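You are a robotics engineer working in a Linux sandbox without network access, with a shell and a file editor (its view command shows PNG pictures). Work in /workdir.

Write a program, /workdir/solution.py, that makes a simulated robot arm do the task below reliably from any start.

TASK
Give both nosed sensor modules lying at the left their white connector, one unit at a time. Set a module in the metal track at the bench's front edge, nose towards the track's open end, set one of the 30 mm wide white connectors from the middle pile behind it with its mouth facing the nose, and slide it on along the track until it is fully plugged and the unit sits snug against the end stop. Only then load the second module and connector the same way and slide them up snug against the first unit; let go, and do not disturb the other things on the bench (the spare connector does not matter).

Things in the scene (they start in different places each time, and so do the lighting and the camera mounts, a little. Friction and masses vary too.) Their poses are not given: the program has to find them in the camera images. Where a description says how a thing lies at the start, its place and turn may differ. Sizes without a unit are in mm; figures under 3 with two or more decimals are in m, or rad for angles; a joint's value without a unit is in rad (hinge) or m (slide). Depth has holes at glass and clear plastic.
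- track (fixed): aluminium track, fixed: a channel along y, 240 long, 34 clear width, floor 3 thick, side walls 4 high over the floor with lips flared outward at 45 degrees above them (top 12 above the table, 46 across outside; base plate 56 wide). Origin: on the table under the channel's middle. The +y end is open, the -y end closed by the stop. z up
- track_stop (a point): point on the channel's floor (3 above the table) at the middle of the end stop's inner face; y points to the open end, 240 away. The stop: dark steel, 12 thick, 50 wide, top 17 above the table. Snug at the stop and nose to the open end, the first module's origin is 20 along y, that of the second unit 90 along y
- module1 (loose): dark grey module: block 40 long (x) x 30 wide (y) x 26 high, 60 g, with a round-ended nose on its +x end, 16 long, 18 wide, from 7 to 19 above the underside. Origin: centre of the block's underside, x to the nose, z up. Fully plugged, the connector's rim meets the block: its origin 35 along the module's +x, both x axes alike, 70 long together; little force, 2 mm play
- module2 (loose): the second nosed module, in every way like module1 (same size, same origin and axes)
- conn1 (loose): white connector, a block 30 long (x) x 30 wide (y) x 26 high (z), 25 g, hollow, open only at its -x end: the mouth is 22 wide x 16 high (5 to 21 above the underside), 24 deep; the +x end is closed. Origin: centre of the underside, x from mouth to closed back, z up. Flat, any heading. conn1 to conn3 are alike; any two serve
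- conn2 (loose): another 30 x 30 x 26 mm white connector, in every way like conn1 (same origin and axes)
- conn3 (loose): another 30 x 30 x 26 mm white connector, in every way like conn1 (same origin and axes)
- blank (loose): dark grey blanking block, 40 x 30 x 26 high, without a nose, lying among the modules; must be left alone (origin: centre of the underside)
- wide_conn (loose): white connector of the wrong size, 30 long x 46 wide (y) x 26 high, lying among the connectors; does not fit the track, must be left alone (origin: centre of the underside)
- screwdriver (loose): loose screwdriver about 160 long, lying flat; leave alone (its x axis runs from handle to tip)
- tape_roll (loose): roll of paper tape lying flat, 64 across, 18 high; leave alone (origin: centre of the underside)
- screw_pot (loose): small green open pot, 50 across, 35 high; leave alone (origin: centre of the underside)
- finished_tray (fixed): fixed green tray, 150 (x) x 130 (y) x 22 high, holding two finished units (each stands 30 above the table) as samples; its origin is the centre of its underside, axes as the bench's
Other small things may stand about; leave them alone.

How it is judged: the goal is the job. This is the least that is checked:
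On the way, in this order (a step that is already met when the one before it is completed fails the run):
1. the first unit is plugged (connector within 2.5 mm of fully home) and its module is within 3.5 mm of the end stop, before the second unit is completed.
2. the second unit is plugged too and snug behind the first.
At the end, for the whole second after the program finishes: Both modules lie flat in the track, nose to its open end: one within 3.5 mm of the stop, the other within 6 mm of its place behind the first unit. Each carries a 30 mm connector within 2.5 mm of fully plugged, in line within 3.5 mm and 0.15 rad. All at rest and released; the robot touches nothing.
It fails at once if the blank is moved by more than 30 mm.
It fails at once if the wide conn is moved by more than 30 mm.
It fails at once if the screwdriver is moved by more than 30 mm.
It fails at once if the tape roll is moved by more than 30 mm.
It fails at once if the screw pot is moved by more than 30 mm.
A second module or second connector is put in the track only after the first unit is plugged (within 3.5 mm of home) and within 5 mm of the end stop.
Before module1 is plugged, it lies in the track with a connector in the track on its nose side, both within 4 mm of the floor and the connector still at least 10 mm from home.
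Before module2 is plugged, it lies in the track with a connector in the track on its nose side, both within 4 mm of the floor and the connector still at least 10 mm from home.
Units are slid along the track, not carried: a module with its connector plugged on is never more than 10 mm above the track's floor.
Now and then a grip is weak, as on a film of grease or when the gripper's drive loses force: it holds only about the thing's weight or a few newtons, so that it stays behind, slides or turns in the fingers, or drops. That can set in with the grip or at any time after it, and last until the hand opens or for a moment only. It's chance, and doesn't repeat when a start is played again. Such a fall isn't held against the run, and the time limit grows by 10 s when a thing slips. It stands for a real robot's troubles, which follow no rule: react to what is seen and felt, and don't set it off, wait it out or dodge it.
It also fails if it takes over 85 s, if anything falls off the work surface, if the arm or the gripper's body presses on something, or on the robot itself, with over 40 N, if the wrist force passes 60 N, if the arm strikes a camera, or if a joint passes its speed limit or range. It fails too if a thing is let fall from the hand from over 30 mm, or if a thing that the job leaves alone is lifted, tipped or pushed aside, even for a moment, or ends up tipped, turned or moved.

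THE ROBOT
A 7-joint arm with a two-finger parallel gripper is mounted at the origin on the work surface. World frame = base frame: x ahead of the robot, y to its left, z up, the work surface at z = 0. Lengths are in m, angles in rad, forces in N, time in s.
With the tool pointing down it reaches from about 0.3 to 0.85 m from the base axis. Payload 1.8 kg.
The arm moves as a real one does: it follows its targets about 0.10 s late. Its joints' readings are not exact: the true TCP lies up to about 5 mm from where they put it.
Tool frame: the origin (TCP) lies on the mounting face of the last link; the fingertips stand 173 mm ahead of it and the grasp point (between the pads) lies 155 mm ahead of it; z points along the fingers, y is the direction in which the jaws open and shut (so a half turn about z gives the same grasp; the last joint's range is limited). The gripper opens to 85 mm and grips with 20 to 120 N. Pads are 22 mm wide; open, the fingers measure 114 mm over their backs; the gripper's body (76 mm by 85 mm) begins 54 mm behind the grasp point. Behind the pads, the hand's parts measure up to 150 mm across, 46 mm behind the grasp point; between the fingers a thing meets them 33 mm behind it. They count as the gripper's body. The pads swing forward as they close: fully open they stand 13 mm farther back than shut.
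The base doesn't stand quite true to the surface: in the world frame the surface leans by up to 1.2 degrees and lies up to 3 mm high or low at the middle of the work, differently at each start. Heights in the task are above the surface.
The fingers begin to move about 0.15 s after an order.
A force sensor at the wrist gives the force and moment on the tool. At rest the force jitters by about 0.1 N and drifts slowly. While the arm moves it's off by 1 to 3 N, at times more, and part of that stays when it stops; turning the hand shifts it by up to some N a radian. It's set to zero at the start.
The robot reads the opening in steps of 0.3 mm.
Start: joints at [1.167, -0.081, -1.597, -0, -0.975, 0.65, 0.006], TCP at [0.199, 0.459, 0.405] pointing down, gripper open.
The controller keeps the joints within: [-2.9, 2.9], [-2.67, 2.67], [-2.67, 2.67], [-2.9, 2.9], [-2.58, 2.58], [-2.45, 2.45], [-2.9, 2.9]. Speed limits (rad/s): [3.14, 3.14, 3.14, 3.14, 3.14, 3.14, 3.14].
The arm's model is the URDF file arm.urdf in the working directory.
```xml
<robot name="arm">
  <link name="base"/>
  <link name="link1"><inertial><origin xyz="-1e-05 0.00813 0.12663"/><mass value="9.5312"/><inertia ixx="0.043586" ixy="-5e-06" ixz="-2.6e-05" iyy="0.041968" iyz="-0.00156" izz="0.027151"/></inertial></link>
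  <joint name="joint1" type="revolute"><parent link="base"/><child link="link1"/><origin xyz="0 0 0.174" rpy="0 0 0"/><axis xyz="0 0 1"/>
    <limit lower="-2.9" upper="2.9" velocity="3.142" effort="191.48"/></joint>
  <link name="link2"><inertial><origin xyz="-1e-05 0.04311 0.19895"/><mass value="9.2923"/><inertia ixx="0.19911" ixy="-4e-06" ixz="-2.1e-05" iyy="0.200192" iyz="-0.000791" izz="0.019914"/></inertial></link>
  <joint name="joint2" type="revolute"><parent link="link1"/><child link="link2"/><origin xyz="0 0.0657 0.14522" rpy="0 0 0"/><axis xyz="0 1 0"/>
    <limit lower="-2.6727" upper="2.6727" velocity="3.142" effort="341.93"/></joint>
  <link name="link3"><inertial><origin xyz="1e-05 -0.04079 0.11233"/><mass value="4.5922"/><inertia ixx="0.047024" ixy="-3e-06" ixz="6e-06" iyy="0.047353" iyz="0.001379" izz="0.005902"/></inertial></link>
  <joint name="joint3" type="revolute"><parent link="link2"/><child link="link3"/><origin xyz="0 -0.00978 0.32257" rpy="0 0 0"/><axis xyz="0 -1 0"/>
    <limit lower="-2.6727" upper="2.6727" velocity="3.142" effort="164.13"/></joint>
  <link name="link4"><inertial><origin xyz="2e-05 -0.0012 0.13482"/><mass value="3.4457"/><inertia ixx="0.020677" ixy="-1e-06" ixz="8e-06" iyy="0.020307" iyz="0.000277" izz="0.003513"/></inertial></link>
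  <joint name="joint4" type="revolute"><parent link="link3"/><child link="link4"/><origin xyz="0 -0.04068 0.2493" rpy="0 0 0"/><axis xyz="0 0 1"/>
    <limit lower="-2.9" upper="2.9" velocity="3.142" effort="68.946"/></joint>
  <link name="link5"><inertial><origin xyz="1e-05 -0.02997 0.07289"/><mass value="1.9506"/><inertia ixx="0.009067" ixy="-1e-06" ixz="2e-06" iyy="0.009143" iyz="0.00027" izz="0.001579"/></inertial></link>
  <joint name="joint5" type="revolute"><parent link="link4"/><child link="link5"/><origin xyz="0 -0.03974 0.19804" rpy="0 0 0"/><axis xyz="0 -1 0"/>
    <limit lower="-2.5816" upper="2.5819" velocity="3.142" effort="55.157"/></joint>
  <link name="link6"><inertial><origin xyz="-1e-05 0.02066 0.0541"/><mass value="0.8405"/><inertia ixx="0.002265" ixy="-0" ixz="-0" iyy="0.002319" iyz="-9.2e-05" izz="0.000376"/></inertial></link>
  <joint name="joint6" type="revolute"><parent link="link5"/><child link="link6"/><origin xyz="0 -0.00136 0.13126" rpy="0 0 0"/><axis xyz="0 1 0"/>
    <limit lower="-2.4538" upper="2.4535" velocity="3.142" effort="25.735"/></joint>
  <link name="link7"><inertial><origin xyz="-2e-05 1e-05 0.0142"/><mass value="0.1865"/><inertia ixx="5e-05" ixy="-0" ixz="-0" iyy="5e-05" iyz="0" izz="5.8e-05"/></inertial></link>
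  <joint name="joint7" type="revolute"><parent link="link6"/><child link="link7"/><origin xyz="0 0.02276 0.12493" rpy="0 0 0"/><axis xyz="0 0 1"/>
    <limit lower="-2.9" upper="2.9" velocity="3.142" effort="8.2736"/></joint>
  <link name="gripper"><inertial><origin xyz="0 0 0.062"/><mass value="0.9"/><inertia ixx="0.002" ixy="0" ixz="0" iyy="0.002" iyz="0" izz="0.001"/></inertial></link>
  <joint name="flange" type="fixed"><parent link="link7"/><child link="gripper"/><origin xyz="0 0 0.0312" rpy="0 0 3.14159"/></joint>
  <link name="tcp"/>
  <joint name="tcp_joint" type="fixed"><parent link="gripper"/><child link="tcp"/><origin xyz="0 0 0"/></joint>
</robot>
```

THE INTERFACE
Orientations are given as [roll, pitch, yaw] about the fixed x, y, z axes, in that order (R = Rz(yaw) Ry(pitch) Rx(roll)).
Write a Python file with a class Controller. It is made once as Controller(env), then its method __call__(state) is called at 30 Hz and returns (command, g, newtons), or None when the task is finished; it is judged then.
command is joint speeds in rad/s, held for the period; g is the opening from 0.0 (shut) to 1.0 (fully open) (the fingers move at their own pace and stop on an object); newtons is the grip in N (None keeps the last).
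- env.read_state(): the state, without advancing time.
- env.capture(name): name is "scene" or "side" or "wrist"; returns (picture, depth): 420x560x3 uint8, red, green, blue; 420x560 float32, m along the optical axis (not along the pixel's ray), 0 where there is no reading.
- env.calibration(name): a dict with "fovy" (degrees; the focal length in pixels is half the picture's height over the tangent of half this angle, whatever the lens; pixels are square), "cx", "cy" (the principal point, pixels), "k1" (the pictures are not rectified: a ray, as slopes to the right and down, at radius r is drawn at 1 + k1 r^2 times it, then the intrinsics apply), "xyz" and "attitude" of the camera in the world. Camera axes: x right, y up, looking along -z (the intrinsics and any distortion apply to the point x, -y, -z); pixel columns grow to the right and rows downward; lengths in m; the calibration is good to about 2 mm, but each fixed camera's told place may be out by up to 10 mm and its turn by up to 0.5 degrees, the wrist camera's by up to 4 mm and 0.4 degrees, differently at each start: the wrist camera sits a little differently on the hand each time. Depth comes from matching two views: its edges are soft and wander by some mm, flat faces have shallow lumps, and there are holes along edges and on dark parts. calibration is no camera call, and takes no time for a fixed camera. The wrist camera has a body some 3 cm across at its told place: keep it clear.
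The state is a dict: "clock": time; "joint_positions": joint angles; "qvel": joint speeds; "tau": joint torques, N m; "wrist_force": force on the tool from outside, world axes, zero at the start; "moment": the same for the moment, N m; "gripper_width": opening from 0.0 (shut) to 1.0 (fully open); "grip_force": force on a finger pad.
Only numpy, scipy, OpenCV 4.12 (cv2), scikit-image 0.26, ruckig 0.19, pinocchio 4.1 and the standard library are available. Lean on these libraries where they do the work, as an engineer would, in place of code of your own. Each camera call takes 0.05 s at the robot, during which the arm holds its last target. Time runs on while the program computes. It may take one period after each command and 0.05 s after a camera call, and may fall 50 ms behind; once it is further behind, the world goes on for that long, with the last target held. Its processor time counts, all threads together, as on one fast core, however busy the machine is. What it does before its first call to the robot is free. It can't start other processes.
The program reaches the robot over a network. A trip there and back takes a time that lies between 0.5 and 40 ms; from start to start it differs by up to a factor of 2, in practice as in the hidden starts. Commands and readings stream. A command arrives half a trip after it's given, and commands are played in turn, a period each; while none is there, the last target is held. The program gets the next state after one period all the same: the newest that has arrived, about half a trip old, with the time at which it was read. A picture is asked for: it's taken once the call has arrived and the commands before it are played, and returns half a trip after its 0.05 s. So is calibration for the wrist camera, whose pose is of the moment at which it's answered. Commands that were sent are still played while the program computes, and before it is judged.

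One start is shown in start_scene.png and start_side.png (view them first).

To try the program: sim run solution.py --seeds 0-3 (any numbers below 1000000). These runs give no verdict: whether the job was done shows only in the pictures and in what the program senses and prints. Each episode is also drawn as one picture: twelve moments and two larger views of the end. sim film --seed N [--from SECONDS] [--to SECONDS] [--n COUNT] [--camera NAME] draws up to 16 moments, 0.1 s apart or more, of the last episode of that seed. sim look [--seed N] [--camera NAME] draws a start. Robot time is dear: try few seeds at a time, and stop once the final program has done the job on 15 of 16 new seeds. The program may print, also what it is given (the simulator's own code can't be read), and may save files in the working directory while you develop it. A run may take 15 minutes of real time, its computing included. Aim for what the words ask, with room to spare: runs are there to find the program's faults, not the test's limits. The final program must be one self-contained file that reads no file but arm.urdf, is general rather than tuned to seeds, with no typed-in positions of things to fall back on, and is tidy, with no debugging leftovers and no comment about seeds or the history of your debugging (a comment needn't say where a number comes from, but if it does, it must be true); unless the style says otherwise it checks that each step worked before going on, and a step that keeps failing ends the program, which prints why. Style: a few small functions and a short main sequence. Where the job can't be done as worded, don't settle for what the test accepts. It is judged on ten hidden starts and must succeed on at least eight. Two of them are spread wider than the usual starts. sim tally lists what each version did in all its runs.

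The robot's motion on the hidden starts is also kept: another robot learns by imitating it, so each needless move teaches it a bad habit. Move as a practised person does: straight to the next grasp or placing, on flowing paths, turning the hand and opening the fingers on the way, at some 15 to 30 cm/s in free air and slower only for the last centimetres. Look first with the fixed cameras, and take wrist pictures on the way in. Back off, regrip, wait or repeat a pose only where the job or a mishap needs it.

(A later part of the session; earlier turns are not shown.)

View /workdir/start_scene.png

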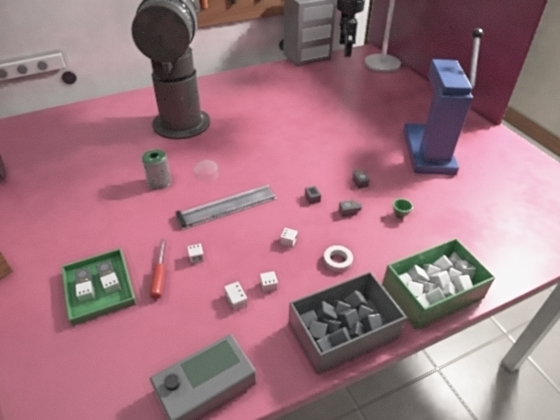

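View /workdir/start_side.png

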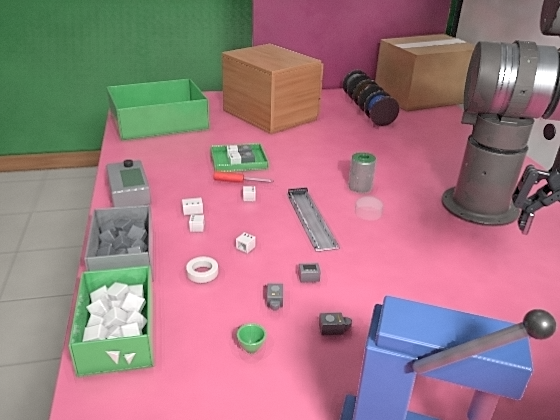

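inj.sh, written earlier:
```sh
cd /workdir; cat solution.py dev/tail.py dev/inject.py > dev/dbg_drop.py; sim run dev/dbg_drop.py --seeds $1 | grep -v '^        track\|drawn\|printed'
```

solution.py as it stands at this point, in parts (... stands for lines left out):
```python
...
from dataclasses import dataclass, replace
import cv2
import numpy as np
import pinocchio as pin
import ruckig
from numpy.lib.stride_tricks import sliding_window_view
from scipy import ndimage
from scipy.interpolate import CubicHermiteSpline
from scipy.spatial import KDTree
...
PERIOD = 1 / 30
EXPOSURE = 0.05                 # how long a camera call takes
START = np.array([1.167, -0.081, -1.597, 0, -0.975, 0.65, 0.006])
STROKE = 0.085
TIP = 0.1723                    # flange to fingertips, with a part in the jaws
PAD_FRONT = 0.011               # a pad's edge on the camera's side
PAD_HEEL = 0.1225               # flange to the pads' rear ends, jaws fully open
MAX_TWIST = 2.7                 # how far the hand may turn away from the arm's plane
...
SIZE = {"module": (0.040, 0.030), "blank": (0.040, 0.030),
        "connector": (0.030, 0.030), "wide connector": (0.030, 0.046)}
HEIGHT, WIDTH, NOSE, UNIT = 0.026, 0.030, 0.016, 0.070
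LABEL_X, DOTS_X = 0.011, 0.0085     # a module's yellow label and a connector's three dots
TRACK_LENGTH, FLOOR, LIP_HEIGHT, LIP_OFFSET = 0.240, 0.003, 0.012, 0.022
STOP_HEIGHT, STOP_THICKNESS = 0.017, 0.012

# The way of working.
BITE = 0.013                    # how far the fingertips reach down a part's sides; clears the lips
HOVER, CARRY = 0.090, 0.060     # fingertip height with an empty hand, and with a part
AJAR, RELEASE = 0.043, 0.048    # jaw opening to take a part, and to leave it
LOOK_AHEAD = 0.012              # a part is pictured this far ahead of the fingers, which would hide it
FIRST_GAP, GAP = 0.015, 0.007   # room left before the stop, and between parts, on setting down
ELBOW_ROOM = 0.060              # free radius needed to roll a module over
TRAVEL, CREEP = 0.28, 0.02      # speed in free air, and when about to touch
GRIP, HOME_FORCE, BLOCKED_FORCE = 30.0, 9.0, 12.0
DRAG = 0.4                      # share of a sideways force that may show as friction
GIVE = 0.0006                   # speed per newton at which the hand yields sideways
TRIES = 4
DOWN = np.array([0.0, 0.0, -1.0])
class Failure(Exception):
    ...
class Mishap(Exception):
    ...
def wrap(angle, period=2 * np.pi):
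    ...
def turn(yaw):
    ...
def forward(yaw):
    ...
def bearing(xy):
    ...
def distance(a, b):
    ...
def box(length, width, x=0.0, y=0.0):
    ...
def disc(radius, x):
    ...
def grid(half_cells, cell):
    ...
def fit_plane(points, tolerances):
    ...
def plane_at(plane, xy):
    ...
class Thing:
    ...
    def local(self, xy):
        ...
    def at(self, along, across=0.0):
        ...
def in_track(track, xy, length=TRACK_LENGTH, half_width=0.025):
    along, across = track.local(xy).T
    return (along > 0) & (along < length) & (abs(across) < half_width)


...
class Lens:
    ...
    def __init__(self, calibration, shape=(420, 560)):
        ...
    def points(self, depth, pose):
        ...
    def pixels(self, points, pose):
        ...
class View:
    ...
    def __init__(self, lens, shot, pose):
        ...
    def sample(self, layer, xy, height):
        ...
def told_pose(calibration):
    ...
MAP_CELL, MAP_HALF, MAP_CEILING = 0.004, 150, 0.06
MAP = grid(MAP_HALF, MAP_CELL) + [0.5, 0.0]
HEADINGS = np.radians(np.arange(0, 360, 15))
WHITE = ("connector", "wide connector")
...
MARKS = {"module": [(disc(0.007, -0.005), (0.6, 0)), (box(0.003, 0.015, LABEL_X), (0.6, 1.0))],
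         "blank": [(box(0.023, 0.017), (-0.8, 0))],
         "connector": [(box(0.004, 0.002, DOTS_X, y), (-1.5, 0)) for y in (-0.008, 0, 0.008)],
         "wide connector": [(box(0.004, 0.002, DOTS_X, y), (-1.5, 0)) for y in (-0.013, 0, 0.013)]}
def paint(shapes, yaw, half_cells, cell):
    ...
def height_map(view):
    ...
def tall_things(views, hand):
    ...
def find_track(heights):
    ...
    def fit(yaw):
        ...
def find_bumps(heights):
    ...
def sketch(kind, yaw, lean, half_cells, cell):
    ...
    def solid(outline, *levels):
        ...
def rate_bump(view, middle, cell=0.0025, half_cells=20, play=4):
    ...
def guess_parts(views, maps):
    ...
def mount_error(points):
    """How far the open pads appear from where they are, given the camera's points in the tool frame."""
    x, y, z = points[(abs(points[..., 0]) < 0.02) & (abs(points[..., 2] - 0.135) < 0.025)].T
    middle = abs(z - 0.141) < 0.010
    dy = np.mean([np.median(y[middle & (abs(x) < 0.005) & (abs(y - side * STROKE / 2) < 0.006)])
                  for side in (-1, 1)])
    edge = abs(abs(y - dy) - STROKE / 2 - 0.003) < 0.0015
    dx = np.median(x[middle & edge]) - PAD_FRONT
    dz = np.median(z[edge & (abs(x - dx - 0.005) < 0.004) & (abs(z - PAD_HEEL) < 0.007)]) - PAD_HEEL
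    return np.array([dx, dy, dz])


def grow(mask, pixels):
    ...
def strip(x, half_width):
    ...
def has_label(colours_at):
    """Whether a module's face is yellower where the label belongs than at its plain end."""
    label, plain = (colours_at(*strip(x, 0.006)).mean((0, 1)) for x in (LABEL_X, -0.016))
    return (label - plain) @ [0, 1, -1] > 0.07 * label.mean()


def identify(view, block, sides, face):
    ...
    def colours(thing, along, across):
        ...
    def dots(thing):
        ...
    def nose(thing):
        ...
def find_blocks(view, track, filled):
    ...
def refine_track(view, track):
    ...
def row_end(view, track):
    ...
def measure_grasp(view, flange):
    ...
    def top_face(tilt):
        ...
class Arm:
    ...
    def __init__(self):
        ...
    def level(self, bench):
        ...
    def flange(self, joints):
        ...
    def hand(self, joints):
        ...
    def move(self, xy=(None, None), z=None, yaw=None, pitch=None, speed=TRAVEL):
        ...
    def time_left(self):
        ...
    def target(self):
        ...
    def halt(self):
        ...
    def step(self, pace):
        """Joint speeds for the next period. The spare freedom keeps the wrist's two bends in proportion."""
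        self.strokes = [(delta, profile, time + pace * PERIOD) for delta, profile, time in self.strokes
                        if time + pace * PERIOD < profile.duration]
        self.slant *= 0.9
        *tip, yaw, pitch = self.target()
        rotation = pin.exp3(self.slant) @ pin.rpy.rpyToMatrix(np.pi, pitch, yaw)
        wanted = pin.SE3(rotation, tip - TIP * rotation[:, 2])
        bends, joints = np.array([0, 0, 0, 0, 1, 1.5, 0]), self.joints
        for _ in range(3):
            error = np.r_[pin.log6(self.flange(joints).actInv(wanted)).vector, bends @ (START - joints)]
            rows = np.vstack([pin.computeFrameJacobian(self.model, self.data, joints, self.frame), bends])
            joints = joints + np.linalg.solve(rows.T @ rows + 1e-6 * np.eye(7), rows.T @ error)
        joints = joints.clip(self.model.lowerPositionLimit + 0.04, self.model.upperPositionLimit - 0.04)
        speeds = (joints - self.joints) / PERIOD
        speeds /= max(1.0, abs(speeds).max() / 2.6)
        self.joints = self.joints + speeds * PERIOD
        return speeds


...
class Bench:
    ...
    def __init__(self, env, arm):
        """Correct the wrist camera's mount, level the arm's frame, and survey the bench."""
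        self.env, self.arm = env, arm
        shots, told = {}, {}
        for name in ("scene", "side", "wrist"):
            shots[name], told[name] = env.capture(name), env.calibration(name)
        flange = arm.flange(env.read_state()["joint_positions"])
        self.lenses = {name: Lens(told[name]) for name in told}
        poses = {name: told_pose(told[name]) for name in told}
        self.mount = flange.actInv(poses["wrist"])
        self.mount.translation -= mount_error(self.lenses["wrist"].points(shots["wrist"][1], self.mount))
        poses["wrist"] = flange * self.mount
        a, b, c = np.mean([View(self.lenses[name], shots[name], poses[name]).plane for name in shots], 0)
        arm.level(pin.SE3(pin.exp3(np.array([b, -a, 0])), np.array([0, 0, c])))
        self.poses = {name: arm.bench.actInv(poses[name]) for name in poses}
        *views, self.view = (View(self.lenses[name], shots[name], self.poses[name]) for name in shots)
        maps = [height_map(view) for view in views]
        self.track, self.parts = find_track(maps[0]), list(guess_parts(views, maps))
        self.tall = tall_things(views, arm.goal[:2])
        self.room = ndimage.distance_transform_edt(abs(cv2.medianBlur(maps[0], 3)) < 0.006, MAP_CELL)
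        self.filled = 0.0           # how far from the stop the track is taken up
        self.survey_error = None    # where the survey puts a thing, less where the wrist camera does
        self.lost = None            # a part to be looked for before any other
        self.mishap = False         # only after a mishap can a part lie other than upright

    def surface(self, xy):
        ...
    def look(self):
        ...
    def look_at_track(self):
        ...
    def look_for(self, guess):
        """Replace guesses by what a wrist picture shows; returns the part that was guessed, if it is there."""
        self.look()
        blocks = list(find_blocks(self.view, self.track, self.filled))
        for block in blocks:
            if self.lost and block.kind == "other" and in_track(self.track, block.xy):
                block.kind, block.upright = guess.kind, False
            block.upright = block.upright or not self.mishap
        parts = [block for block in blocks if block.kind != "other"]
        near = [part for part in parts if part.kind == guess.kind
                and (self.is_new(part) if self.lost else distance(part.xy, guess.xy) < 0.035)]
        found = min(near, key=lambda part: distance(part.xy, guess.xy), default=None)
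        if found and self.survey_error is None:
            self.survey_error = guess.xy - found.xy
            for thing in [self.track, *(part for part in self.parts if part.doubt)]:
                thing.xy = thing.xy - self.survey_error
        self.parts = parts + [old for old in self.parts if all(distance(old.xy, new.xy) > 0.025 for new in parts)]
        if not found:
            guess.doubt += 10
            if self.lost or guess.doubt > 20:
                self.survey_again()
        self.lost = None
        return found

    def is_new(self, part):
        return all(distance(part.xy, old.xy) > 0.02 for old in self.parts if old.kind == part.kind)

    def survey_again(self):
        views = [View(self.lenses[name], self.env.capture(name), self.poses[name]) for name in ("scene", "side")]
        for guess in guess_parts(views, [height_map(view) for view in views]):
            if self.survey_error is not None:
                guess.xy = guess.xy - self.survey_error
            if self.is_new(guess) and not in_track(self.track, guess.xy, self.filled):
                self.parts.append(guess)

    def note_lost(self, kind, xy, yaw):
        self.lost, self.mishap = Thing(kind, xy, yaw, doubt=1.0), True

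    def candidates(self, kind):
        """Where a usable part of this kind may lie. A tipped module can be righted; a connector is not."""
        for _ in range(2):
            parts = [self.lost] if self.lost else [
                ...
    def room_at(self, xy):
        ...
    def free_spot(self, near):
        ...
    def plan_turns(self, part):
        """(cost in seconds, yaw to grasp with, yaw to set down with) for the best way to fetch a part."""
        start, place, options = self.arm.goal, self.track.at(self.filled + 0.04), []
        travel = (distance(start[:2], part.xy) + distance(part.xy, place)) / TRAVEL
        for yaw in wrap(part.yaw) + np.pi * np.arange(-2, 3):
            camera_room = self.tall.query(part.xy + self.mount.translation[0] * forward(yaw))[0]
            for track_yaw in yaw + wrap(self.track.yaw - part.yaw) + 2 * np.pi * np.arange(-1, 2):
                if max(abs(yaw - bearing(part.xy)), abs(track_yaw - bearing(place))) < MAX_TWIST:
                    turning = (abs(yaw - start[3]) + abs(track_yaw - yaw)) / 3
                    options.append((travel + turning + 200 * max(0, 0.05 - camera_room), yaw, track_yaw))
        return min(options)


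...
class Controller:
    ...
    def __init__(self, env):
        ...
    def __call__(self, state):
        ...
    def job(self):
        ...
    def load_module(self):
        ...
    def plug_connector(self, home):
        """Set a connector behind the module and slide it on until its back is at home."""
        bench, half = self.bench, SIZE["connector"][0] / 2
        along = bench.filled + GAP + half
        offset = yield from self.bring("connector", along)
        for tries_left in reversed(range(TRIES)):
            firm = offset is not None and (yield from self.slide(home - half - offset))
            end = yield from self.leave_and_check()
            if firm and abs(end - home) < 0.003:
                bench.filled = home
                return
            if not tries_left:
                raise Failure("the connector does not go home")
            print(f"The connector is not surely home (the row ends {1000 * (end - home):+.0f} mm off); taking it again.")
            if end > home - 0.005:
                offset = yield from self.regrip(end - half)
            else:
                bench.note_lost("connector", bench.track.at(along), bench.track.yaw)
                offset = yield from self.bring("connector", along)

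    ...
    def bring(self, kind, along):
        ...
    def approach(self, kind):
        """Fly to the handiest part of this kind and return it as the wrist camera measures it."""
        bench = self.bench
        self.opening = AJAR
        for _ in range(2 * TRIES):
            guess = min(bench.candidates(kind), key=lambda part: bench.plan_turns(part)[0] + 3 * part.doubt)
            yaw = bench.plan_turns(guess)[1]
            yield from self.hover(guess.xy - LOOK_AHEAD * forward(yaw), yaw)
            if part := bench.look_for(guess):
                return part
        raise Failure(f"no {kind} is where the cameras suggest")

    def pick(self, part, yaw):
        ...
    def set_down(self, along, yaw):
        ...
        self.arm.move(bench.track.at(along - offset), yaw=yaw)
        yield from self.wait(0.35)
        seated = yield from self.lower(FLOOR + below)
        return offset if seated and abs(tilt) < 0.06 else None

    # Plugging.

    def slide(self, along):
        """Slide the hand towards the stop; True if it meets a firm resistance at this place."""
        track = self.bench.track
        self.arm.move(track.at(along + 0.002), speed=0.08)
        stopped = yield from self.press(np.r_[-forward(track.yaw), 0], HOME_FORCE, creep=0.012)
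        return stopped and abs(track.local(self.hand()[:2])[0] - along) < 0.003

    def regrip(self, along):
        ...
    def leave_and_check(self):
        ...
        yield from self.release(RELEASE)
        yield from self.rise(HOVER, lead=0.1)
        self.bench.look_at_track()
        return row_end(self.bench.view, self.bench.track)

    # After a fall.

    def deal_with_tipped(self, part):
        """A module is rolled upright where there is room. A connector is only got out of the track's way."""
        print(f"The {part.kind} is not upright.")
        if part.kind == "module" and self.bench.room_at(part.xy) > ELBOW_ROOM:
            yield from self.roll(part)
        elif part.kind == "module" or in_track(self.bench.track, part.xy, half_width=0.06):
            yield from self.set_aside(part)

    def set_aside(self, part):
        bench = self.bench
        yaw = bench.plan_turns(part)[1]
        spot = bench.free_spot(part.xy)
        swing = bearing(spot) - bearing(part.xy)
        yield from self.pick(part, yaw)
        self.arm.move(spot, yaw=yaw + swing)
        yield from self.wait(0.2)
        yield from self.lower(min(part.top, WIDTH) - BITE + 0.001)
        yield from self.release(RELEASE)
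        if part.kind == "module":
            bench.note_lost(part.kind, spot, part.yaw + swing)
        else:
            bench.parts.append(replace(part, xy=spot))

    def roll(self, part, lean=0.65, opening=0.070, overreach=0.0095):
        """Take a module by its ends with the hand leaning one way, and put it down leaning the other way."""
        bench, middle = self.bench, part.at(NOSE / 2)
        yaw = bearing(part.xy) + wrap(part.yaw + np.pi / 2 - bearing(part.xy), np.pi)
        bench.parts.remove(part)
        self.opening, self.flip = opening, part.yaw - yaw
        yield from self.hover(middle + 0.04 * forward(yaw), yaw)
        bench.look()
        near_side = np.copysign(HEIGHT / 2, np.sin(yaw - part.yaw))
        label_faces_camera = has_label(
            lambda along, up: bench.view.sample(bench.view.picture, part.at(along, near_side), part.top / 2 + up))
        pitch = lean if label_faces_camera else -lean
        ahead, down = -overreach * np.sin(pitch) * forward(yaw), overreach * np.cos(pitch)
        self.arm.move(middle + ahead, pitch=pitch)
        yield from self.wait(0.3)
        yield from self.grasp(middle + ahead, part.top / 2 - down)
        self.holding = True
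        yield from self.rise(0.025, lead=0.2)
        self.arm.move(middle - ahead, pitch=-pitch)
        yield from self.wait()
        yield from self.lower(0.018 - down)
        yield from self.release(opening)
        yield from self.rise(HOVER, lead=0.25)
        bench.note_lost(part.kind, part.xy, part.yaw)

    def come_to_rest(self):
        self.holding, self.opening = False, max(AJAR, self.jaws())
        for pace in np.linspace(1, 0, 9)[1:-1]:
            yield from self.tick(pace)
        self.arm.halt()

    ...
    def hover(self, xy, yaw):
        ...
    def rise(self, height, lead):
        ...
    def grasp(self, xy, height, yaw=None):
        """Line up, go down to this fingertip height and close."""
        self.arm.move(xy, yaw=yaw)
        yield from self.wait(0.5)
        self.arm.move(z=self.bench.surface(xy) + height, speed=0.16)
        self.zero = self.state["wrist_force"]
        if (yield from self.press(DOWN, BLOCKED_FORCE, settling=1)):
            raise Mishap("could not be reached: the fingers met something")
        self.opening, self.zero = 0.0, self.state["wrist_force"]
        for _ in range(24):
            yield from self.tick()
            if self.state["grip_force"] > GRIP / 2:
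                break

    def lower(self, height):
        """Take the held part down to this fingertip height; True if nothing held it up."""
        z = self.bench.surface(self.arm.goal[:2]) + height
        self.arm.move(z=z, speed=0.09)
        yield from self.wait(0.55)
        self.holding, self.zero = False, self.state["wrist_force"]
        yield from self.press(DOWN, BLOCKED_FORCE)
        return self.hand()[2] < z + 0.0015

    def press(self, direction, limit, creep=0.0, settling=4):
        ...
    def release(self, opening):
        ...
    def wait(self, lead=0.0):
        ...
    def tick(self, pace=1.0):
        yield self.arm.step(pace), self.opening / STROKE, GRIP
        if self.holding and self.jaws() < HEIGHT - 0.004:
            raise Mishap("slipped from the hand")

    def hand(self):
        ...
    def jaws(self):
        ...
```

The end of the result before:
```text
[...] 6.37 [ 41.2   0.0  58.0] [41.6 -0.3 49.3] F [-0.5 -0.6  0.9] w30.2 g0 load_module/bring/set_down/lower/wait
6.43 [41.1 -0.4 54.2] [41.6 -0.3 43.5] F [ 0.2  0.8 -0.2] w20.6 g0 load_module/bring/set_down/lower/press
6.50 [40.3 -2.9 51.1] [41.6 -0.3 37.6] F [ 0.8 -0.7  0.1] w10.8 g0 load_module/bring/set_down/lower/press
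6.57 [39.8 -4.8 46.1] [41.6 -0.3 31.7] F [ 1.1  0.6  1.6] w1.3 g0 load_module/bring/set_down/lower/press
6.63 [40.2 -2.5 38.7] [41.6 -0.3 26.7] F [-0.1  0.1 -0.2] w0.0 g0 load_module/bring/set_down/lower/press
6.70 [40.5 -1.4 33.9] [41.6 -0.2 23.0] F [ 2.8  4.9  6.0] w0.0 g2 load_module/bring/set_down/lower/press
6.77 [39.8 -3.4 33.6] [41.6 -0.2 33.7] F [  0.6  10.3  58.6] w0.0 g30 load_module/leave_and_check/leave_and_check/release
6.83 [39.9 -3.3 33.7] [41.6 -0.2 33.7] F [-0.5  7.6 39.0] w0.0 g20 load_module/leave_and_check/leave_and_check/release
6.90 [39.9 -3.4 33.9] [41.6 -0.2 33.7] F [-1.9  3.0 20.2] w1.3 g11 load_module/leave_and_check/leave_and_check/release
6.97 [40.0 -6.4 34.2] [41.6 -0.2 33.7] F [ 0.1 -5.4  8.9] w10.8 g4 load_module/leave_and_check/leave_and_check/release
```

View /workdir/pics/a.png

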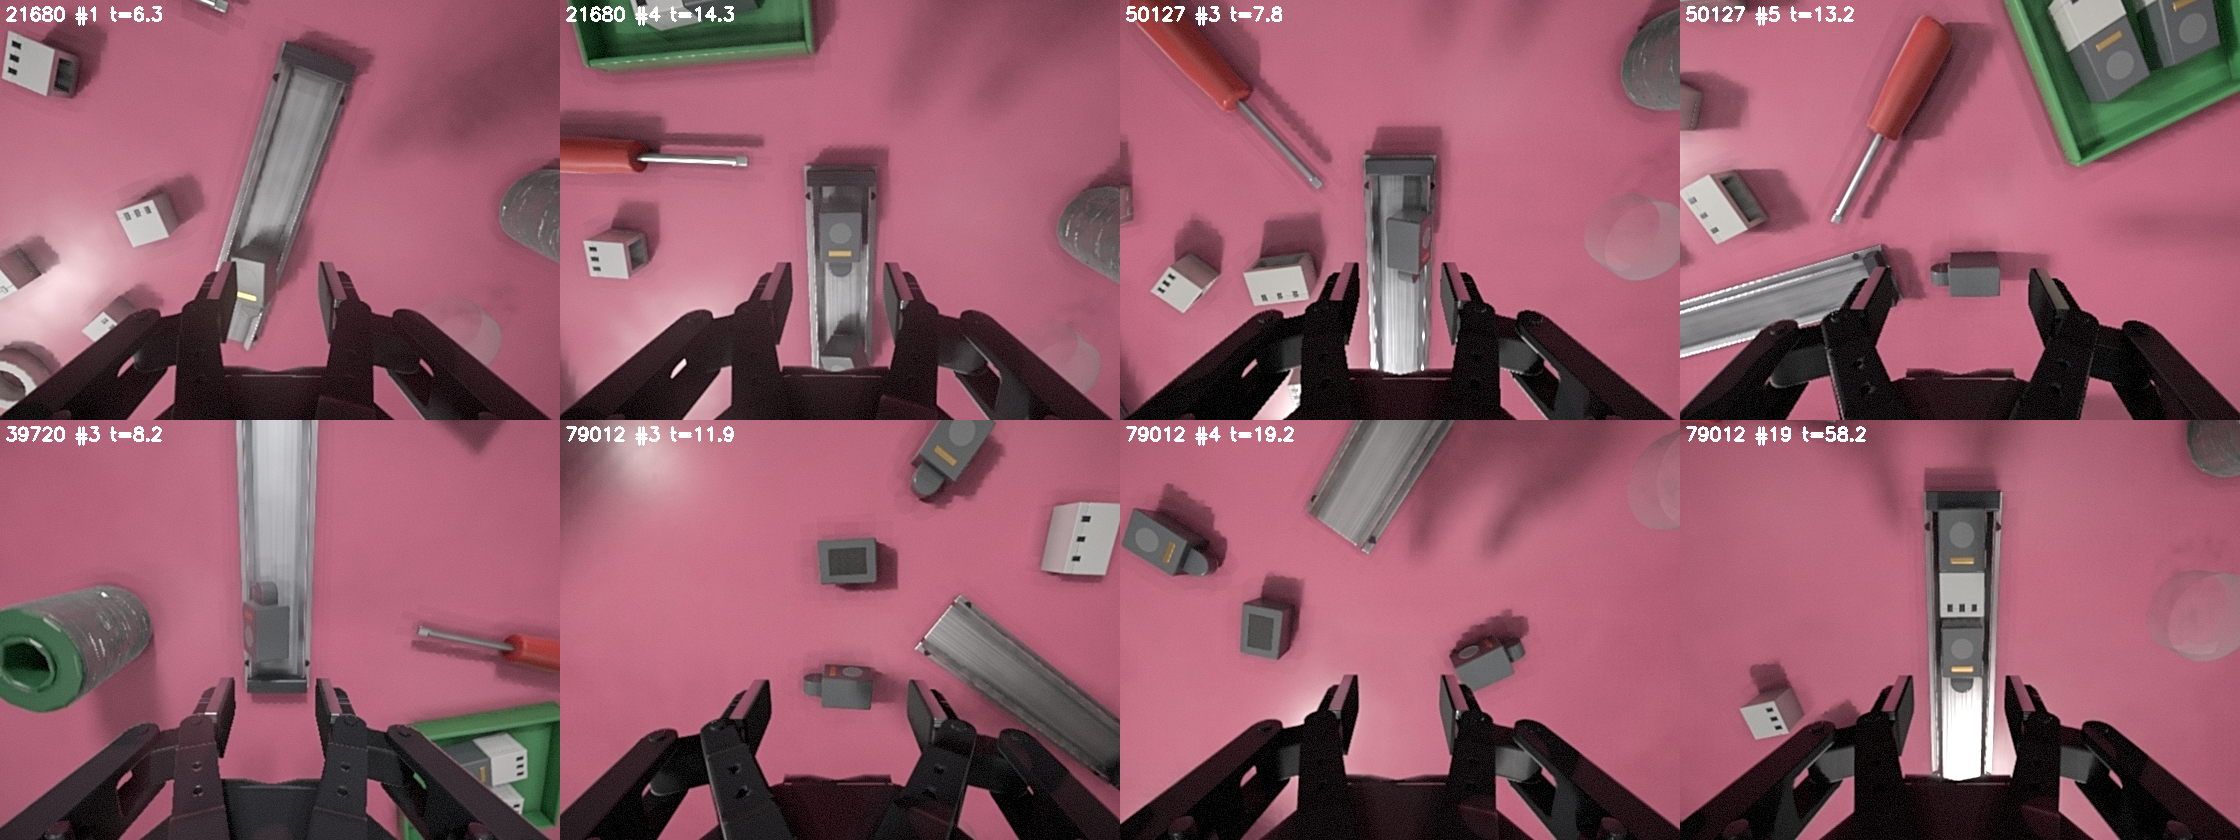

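```bash
cd /workdir; python - <<'E'
s=open('solution.py').read()
def sub(a,b):
    global s
    assert a in s,a
    s=s.replace(a,b)
def rep(a,b,new):
    global s
    i=s.index(a); j=s.index(b,i) if b else len(s); s=s[:i]+new+s[j:]
sub("(label - plain) @ [0, 1, -1] > 0.07 * label.mean()","(label - plain) @ [1, 0, -1] > 0.15 * label.mean()")
sub("is yellower where","is warmer in colour where")
rep("        near = [part for part in parts if","        if found and self.survey_error","""        near = [part for part in parts if part.kind == guess.kind
                and (distance(part.xy, guess.xy) < 0.035 or self.lost and self.is_new(part))]
        found = min(near, key=lambda part: distance(part.xy, guess.xy), default=None)
""")
rep("        if not found:\n            guess.doubt","    def is_new","""        was_lost, self.lost = self.lost, None
        if not found:
            guess.doubt += 10
            if was_lost:
                strays = [new for new in self.survey_again() if new.kind == guess.kind]
                self.lost = min(strays, key=lambda stray: distance(stray.xy, guess.xy), default=None)
        return found

""")
rep("    def survey_again","    def note_lost",'''    def survey_again(self):
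        """Add the parts that the fixed cameras now show in new places, and return them."""
        views = [View(self.lenses[name], self.env.capture(name), self.poses[name]) for name in ("scene", "side")]
        guesses = [replace(guess, xy=guess.xy - self.survey_error)
                   for guess in guess_parts(views, [height_map(view) for view in views])]
        new = [guess for guess in guesses if self.is_new(guess) and not in_track(self.track, guess.xy, self.filled)]
        self.parts += new
        return new

''')
sub("self.survey_error = None    #","self.survey_error = np.zeros(2)     #")
sub("if found and self.survey_error is None:","if found and not self.survey_error.any():")
sub("            yield from self.hover(guess.xy - LOOK_AHEAD * forward(yaw), yaw)","            yield from self.hover(guess.xy - (SEARCH_AHEAD if bench.lost else LOOK_AHEAD) * forward(yaw), yaw)")
sub("FIRST_GAP, GAP =","SEARCH_AHEAD = 0.045            # the same for a fallen part, whose place is less sure\nFIRST_GAP, GAP =")
rep("    def deal_with_tipped","        near_side =",'''    def deal_with_tipped(self, part):
        """A module is rolled upright; a connector is only got out of the track's way.

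        Rolling needs room, and the module must point along the arm or the wrist would pass through straight.
        """
        print(f"The {part.kind} is not upright.")
        along_arm = abs(wrap(part.yaw - bearing(part.xy), np.pi)) < 0.4
        if part.kind == "module" and along_arm and self.bench.room_at(part.xy) > ELBOW_ROOM:
            yield from self.roll(part)
        elif part.kind == "module" or in_track(self.bench.track, part.xy, half_width=0.06):
            yield from self.set_aside(part)

    def set_aside(self, part):
        """Move a part to a free place, pointing along the arm."""
        bench = self.bench
        spot = bench.free_spot(part.xy)
        yield from self.pick(part, self.nearest_yaw(part.yaw, part.xy))
        self.arm.move(spot, yaw=bearing(spot))
        yield from self.wait(0.2)
        yield from self.lower(min(part.top, WIDTH) - BITE + 0.001)
        yield from self.release(RELEASE)
        if part.kind == "module":
            bench.note_lost(part.kind, spot, bearing(spot) + np.pi / 2)
        else:
            bench.parts.append(replace(part, xy=spot))

    def nearest_yaw(self, yaw, xy):
        """Of this yaw and its opposite, the one that the hand reaches sooner and that leaves the wrist some turn."""
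        options = bearing(xy) + wrap(yaw - bearing(xy), np.pi) + np.pi * np.arange(-1, 2)
        options = options[abs(options - bearing(xy)) < 2.1]
        return options[abs(options - self.arm.goal[3]).argmin()]

    def roll(self, part, lean=0.65, opening=0.070, overreach=0.0095):
        """Take a module by its ends with the hand leaning one way, and put it down leaning the other way."""
        bench, middle = self.bench, part.at(NOSE / 2)
        yaw = self.nearest_yaw(part.yaw + np.pi / 2, part.xy)
        bench.parts.remove(part)
        self.opening, self.flip = opening, part.yaw - yaw
        yield from self.hover(middle + 0.04 * forward(yaw), yaw)
        bench.look()
''')
sub('''        self.holding, self.opening = False, max(AJAR, self.jaws())
''','''        """Stop going down at once, and going anywhere else smoothly."""
        self.holding, self.opening = False, max(AJAR, self.jaws())
        if self.arm.goal[2] < self.arm.target()[2] - 0.002:
            self.arm.halt()
            self.arm.goal[2] = self.hand()[2]
''')
sub('''        yield from self.wait(0.55)
        self.holding, self.zero = False, self.state["wrist_force"]
        yield from self.press(DOWN, BLOCKED_FORCE)
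''','''        self.zero = self.state["wrist_force"]
        yield from self.press(DOWN, BLOCKED_FORCE)
        self.holding = False
''')
sub("        joints = joints.clip(self.model.lowerPositionLimit + 0.04, self.model.upperPositionLimit - 0.04)\n","""        if abs(error).max() > 0.02 or (abs(joints) > self.model.upperPositionLimit - 0.04).any():
            raise Failure("the path leaves the arm's reach")
""")
sub("self.jaws() < HEIGHT - 0.004","self.jaws() < HEIGHT - 0.003")
rep("        for tries_left in reversed","            if end > home","""        for attempt in range(1, TRIES + 1):
            slack = 0.003 if attempt == 1 else 0.005        # a second firm push outweighs a small misreading
            firm = offset is not None and (yield from self.slide(home - half - offset, slack))
            end = yield from self.leave_and_check()
            if firm and abs(end - home) < slack:
                bench.filled = home
                return
            if attempt == TRIES:
                raise Failure("the connector does not go home")
            print(f"The connector may not be home (row end {1000 * (end - home):+.0f} mm); taking it again.")
""")
sub("def slide(self, along):","def slide(self, along, slack):")
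sub("[0] - along) < 0.003","[0] - along) < slack")
open('solution.py','w').write(s)
E
bash dev/inj.sh 16-21
```

```text
seed 16: ran (37.93 s, 0.41 s of it while the program computed)
  peaks (forces smoothed over 0.04 s; joint_speed as a share of its limit): {'wrist_N': 15.88, 'joint_speed': 0.6}
    [2.46] look module doubt 0.12 off [-1.35 -3.56] 6.08 top 25.83 
        track [-3.7 -5.7] 1.6 
    [5.54] INJECT at track-local [40.28  5.43] 65.93
    The module slipped from the hand.
    [7.10] look module doubt 1.0 off [1.12 5.38] 0.26 top 28.83 
    [11.10] row 54.37 hand [35.9  -0.14] cam -1
    [12.02] look connector doubt 0.1 off [ 3.25 -3.34] -13.04 top 26.02 
    [18.62] row 68.85 hand [53.7   0.73] cam 1
    Unit 1 is plugged and snug.
    [20.73] look module doubt 0.0 off [-1.31  1.15] 4.04 top 26.01 
    [26.37] row 116.09 hand [97.05 -0.23] cam 1
    [27.42] look connector doubt 0.1 off [ 1.29 -0.43] -4.75 top 25.99 
    [28.88] INJECT at track-local [ 249.47 -102.7 ] 17.17
    The connector slipped from the hand.
    [30.07] look connector doubt 1.0 off [-12.89  -0.91] -13.92 top 25.98 
    [36.48] row 138.63 hand [124.     0.53] cam -1
    Unit 2 is plugged and snug.
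    id 21680
seed 17: ran (64.07 s, 0.54 s of it while the program computed)
  peaks (forces smoothed over 0.04 s; joint_speed as a share of its limit): {'wrist_N': 36.12, 'joint_speed': 0.62}
    [2.20] look module doubt 0.1 off [0.2  4.42] -1.33 top 25.86 
    [4.28] INJECT at track-local [382.25  74.98] 63.11
    The module slipped from the hand.
    [5.45] look module doubt 1.0 off [-53.61 -11.05] 40.41 top 25.79 ('TIPPED', array([0.251, 0.101]))
    The module is not upright.
    [5.45] set aside
    [12.50] look module doubt 1.0 off [-0.43  0.05] 90.11 top 25.85 ('TIPPED', array([0.433, 0.211]))
    The module is not upright.
    [12.50] roll
    [20.57] look module doubt 1.0 off [ 2.33 -1.02] -0.14 top 29.84 ('TIPPED', array([0.432, 0.209]))
    The module is not upright.
    [20.57] roll
    [29.10] look module doubt 1.0 off [1.92 0.3 ] -1.21 top 25.85 
        track [-7.8  1.9] -0.59 
    [34.88] row 53.78 hand [34.75 -0.17] cam -1
    [36.26] look connector doubt 0.0 off [ 1.51 -0.1 ] 0.04 top 25.9 
    [39.29] INJECT at track-local [89.38 -0.4 ] 62.65
    The connector slipped from the hand.
    [40.96] look connector doubt 1.0 off [3.09 0.14] 3.75 top 32.44 
        grasp [ 1.7 14.2 -2. ]
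    [44.76] row 106.44 hand [93.25  0.58] cam -1
    The connector may not be home (row end +36 mm); taking it again.
    [48.21] row 68.28 hand [51.79  0.94] cam -1
    Unit 1 is plugged and snug.
    [49.66] look module doubt 0.0 off [0.39 0.81] -0.59 top 25.95 
    [54.60] row 116.26 hand [96.04 -0.11] cam -1
    [55.52] look connector doubt 0.0 off [0.53 0.52] -1.53 top 26.01 
    [62.62] row 140.47 hand [125.15  -0.24] cam 1
    Unit 2 is plugged and snug.
    id 60792
seed 18: ran (51.61 s, 0.63 s of it while the program computed)
  peaks (forces smoothed over 0.04 s; joint_speed as a share of its limit): {'wrist_N': 12.01, 'joint_speed': 0.69}
    [2.56] look module doubt 0.12 off [-0.95 -3.75] 1.99 top 26.15 
    [5.64] INJECT at track-local [48.23 -0.5 ] 71.29
        track [-6.3 -4.7] -0.17 
    The module slipped from the hand.
    [6.92] look module doubt 1.0 off [5.69 5.18] -1.39 top 35.75 ('TIPPED', array([ 0.043, -0.003]))
    The module is not upright.
    [6.92] set aside
    [12.34] look module doubt 1.0 off [1.46 4.67] 89.69 top 30.04 ('TIPPED', array([-0.08 , -0.018]))
    The module is not upright.
    [12.34] roll
    [20.31] look module doubt 1.0 off [1.21 1.03] -1.91 top 26.2 
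    [22.29] INJECT at track-local [-77.98 -19.99] 69.23
    The module slipped from the hand.
    [23.56] look module doubt 1.0 off [ -3.2  -37.16] 12.98 top 26.25 
    [28.40] row 55.15 hand [36.04 -0.04] cam -1
    [29.68] look connector doubt 0.0 off [-0.24  0.84] 1.18 top 26.01 
    [35.72] row 67.86 hand [52.86 -0.28] cam -1
    Unit 1 is plugged and snug.
    [37.63] look module doubt 0.0 off [0.28 0.63] -0.77 top 25.93 
    [43.00] row 115.61 hand [ 9.667e+01 -4.000e-02] cam -1
    [44.38] look connector doubt 0.0 off [0.07 1.8 ] -1.0 top 26.16 
    [50.16] row 141.11 hand [125.72  -0.77] cam 1
    Unit 2 is plugged and snug.
    id 50127
seed 19: ran (37.76 s, 0.42 s of it while the program computed)
  peaks (forces smoothed over 0.04 s; joint_speed as a share of its limit): {'wrist_N': 16.37, 'joint_speed': 0.54}
    [2.38] look module doubt 0.17 off [8.35 2.02] -11.17 top 26.23 
        track [-0.  -6.5] -0.78 
    [5.85] INJECT at track-local [36.09  9.38] 61.91
    The module slipped from the hand.
    [7.48] look module doubt 1.0 off [-4.58  1.81] -1.74 top 29.27 
        track [-3.8  0.2] -0.09 
    [11.48] row 57.81 hand [34.72 -0.09] cam 1
    [13.07] look connector doubt 0.1 off [ 5.01 -2.46] 5.74 top 26.18 
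    [19.40] row 69.23 hand [55.18  1.38] cam 1
    Unit 1 is plugged and snug.
    [21.88] look module doubt 0.38 off [ 2.9  -3.63] 3.03 top 26.26 
    [27.89] row 116.35 hand [97.44 -0.42] cam 1
    [29.21] look connector doubt 0.0 off [-0.25  0.49] 0.34 top 26.07 
    [36.31] row 138.2 hand [122.61  -0.48] cam -1
    Unit 2 is plugged and snug.
    id 39720
seed 20: ran (51.23 s, 0.37 s of it while the program computed)
  peaks (forces smoothed over 0.04 s; joint_speed as a share of its limit): {'wrist_N': 15.84, 'joint_speed': 0.61}
    [2.12] look module doubt 0.24 off [-3.39  5.59] -6.08 top 25.99 
    [4.11] INJECT at track-local [478.33  -2.02] 66.09
    The module slipped from the hand.
    [5.28] look module doubt 1.0 off [-9.69 44.29] 0.39 top 26.16 
        track [ 0.  -8.1] 0.81 
    [10.97] row 55.56 hand [34.04 -0.31] cam 1
    [12.19] look connector doubt 0.1 off [4.02 0.75] -2.28 top 25.86 
    [18.12] row 69.83 hand [55.9   1.36] cam 1
    Unit 1 is plugged and snug.
    [19.88] look module doubt 0.0 off [1.61 0.74] 0.57 top 25.78 
    [22.13] INJECT at track-local [339.29 -93.77] 65.63
    The module slipped from the hand.
    [23.53] look module doubt 1.0 off [-7.43 28.45] -33.16 top 29.74 ('TIPPED', array([ 0.254, -0.044]))
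    The module is not upright.
    [23.53] set aside
    [29.62] look module doubt 1.0 off [-0.08  0.16] 90.57 top 29.77 ('TIPPED', array([0.258, 0.053]))
    The module is not upright.
    [29.62] roll
    [37.62] look module doubt 1.0 off [ 0.69 -0.39] -2.02 top 25.74 
        grasp [ 1.  16.3  0. ]
    [42.68] row 116.88 hand [97.96 -0.31] cam -1
    [43.87] look connector doubt 0.0 off [0.73 1.65] 1.11 top 25.85 
    [49.77] row 140.58 hand [126.16   1.2 ] cam 1
    Unit 2 is plugged and snug.
    id 65030
seed 21: ran (58.28 s, 0.4 s of it while the program computed)
  peaks (forces smoothed over 0.04 s; joint_speed as a share of its limit): {'wrist_N': 12.81, 'joint_speed': 0.74}
    [2.35] look module doubt 0.13 off [1.43 9.28] 2.69 top 25.9 
    [5.47] INJECT at track-local [83.01 -0.7 ] 65.6
        track [-0.  -4.8] -0.1 
        grasp [-3.1 38.4  0. ]
    The module slipped from the hand.
    [6.72] look module doubt 1.0 off [  3.66 -15.81] 22.81 top 37.05 ('TIPPED', array([ 0.021, -0.002]))
    The module is not upright.
    [6.72] set aside
    [12.74] look module doubt 1.0 off [-0.73 -2.36] -91.06 top 29.83 ('TIPPED', array([ 0.08 , -0.061]))
    The module is not upright.
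    [12.74] roll
    [20.74] look module doubt 1.0 off [ 2.11 -0.04] 0.21 top 25.91 
    [25.74] row 55.85 hand [35.17  0.16] cam 1
    [26.62] look connector doubt 0.0 off [-0.1  -0.69] 1.82 top 26.08 
    [29.36] INJECT at track-local [93.08 -0.97] 66.1
    The connector slipped from the hand.
    [30.99] look connector doubt 1.0 off [ 5.1  28.71] -176.63 top 32.92 ('TIPPED', array([ 0.123, -0.   ]))
    The connector is not upright.
    [30.99] set aside
    [36.78] look connector doubt 0.0 off [1.26 0.32] 0.47 top 26.02 
    [42.88] row 68.8 hand [53.69 -0.63] cam -1
    Unit 1 is plugged and snug.
    [44.30] look module doubt 0.0 off [0.94 1.75] -0.17 top 26.1 
    [49.27] row 116.81 hand [96.99  0.18] cam -1
    [50.68] look connector doubt 0.0 off [-1.01 -1.24] -0.96 top 26.02 
    [56.82] row 139.17 hand [124.8    0.21] cam -1
    Unit 2 is plugged and snug.
    id 79012
6 run
```

```bash
cd /workdir; python - <<'E'
s=open('solution.py').read()
def sub(a,b):
    global s
    assert a in s,a
    s=s.replace(a,b)
sub("        self.room = ndimage.distance_transform_edt(abs(cv2.medianBlur(maps[0], 3)) < 0.006, MAP_CELL)\n",
"""        bare = (abs(cv2.medianBlur(maps[0], 3)) < 0.006) & ~in_track(self.track, MAP)
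        self.room = ndimage.distance_transform_edt(bare, MAP_CELL)
""")
sub("    along, across = track.local(xy).T\n    return (along","    along, across = np.moveaxis(track.local(xy), -1, 0)\n    return (along")
sub("""        parts = [block for block in blocks if block.kind != "other"]
""","""        parts = [block for block in blocks
                 if block.kind != "other" and (self.mishap or abs(block.top - HEIGHT) < 0.002)]
""")
sub("    return np.array([dx, dy, dz])\n","""    if np.isnan([dx, dy, dz]).any():
        raise Failure("the wrist camera does not show the finger pads")
    return np.array([dx, dy, dz])
""")
sub("""                if max(abs(yaw - bearing(part.xy)), abs(track_yaw - bearing(place))) < MAX_TWIST:
                    turning = (abs(yaw - start[3]) + abs(track_yaw - yaw)) / 3
""","""                twist = max(abs(yaw - bearing(part.xy)), abs(track_yaw - bearing(place)))
                if twist < MAX_TWIST:
                    turning = (abs(yaw - start[3]) + abs(track_yaw - yaw)) / 3 + 3 * max(0, twist - MAX_TWIST + 0.4)
""")
open('solution.py','w').write(s)
E
awk 'length>120' solution.py; wc -l solution.py
cat > dev/t9.py <<'E'
import sys,pickle; sys.path.insert(0,'.')
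from solution import *
np.set_printoptions(precision=2,suppress=True,linewidth=200)
for r in(.3,.35,.5,.7,.78,.82,.85):
  for z,p,y in((.013,0,2.7),(.09,0,-2.7),(.09,.65,1.2),(.01,-.65,1.95)):
    a=Arm(); a.level(pin.SE3(pin.exp3(np.array([.015,.015,0])),np.zeros(3))); a.move((.5,0),.09,0);m=0
    try:
        while a.strokes: a.step(1)
        a.move((r,0),z,y)
        while a.strokes: m=max(m,abs(a.step(1)).max())
        a.move(pitch=p)
        while a.strokes: m=max(m,abs(a.step(1)).max())
        print(r,z,p,a.joints,round(m,2))
    except Failure as e: print(r,z,p,e)
L=pickle.load(open('data/r39720.pkl','rb'))['L']; t=np.array([l[0] for l in L]); P=np.array([l[1][:3] for l in L])
v=np.linalg.norm(P[3:]-P[:-3],axis=1)/(t[3:]-t[:-3]); k=(t[:-3]>19.4)
print((v[k][::3]*100).round().astype(int))
E
python dev/t9.py
```

```text
953 solution.py
0.3 0.013 0 [-0.01 -0.61 -2.48  0.02 -0.77  0.52 -2.72] 1.8
0.3 0.09 0 [-0.02 -0.72 -2.37  0.01 -0.9   0.6   2.68] 1.8
0.3 0.09 0.65 [ 0.55 -0.06 -2.04 -0.36 -1.02  0.68 -0.61] 1.68
0.3 0.01 -0.65 [-0.55  0.12 -2.03  0.37 -0.94  0.62 -2.61] 1.8
0.35 0.013 0 [-0.01 -0.38 -2.33  0.02 -0.72  0.48 -2.72] 1.8
0.35 0.09 0 [-0.01 -0.49 -2.24  0.01 -0.85  0.56  2.68] 1.8
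0.35 0.09 0.65 [ 0.49  0.08 -1.9  -0.39 -1.01  0.67 -0.65] 1.8
0.35 0.01 -0.65 [-0.5   0.25 -1.89  0.4  -0.93  0.62 -2.57] 1.8
0.5 0.013 0 [-0.01  0.13 -1.87  0.02 -0.69  0.46 -2.71] 1.8
0.5 0.09 0 [-0.01  0.03 -1.8   0.02 -0.79  0.53  2.69] 1.8
0.5 0.09 0.65 [ 0.38  0.48 -1.44 -0.44 -1.02  0.68 -0.77] 1.8
0.5 0.01 -0.65 [-0.39  0.61 -1.42  0.46 -0.97  0.65 -2.44] 1.8
0.7 0.013 0 [-0.    0.71 -1.13  0.02 -0.79  0.53 -2.71] 1.8
0.7 0.09 0 [-0.01  0.64 -1.06  0.02 -0.87  0.58  2.69] 1.8
0.7 0.09 0.65 [ 0.3   1.18 -0.4  -0.52 -1.18  0.78 -1.01] 1.67
0.7 0.01 -0.65 [-0.31  1.27 -0.39  0.53 -1.14  0.76 -2.19] 1.8
0.78 0.013 0 [-0.    0.99 -0.7   0.02 -0.88  0.59 -2.71] 1.8
0.78 0.09 0 [-0.01  0.95 -0.61  0.01 -0.96  0.64  2.69] 1.81
0.78 0.09 0.65 the path leaves the arm's reach
0.78 0.01 -0.65 the path leaves the arm's reach
0.82 0.013 0 [-0.    1.21 -0.36  0.01 -0.95  0.64 -2.7 ] 1.8
0.82 0.09 0 [-0.01  1.21 -0.19  0.02 -1.05  0.7   2.7 ] 1.81
0.82 0.09 0.65 the path leaves the arm's reach
0.82 0.01 -0.65 the path leaves the arm's reach
0.85 0.013 0 the path leaves the arm's reach
0.85 0.09 0 the path leaves the arm's reach
0.85 0.09 0.65 the path leaves the arm's reach
0.85 0.01 -0.65 the path leaves the arm's reach
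[ 2  3 13 23 28 28 28 28 28 28 28 27 28 28 28 28 28 28 28 29 29 27 21 11  2  1  5 11 19 18 15 10  4  1  0  0  1  0  1 10 18 16  6 13 26 27 28 28 28 28 28 28 28 28 28 28 28 28 28 28 28 26 18  6  1  2
  4  6 11 10  7  3  1  0  0  1  0  0  5 14 22 19 12  2  1 10 18 26 28 28 28 28 29 28 19  6  1  3  8 14 19 17 14  8  2  1  1  1  0  0  4 13 19 12  4  5 12 12 11 10 11 11 11 11 11 11 11 10 10 10 10 10
 10 10  8  4  1  1  5  8  9 10  8  5  2  0  0  0  1  4  7  7  5  4  2  0  0  0  2  1  2  8 18 22 17  7]
```

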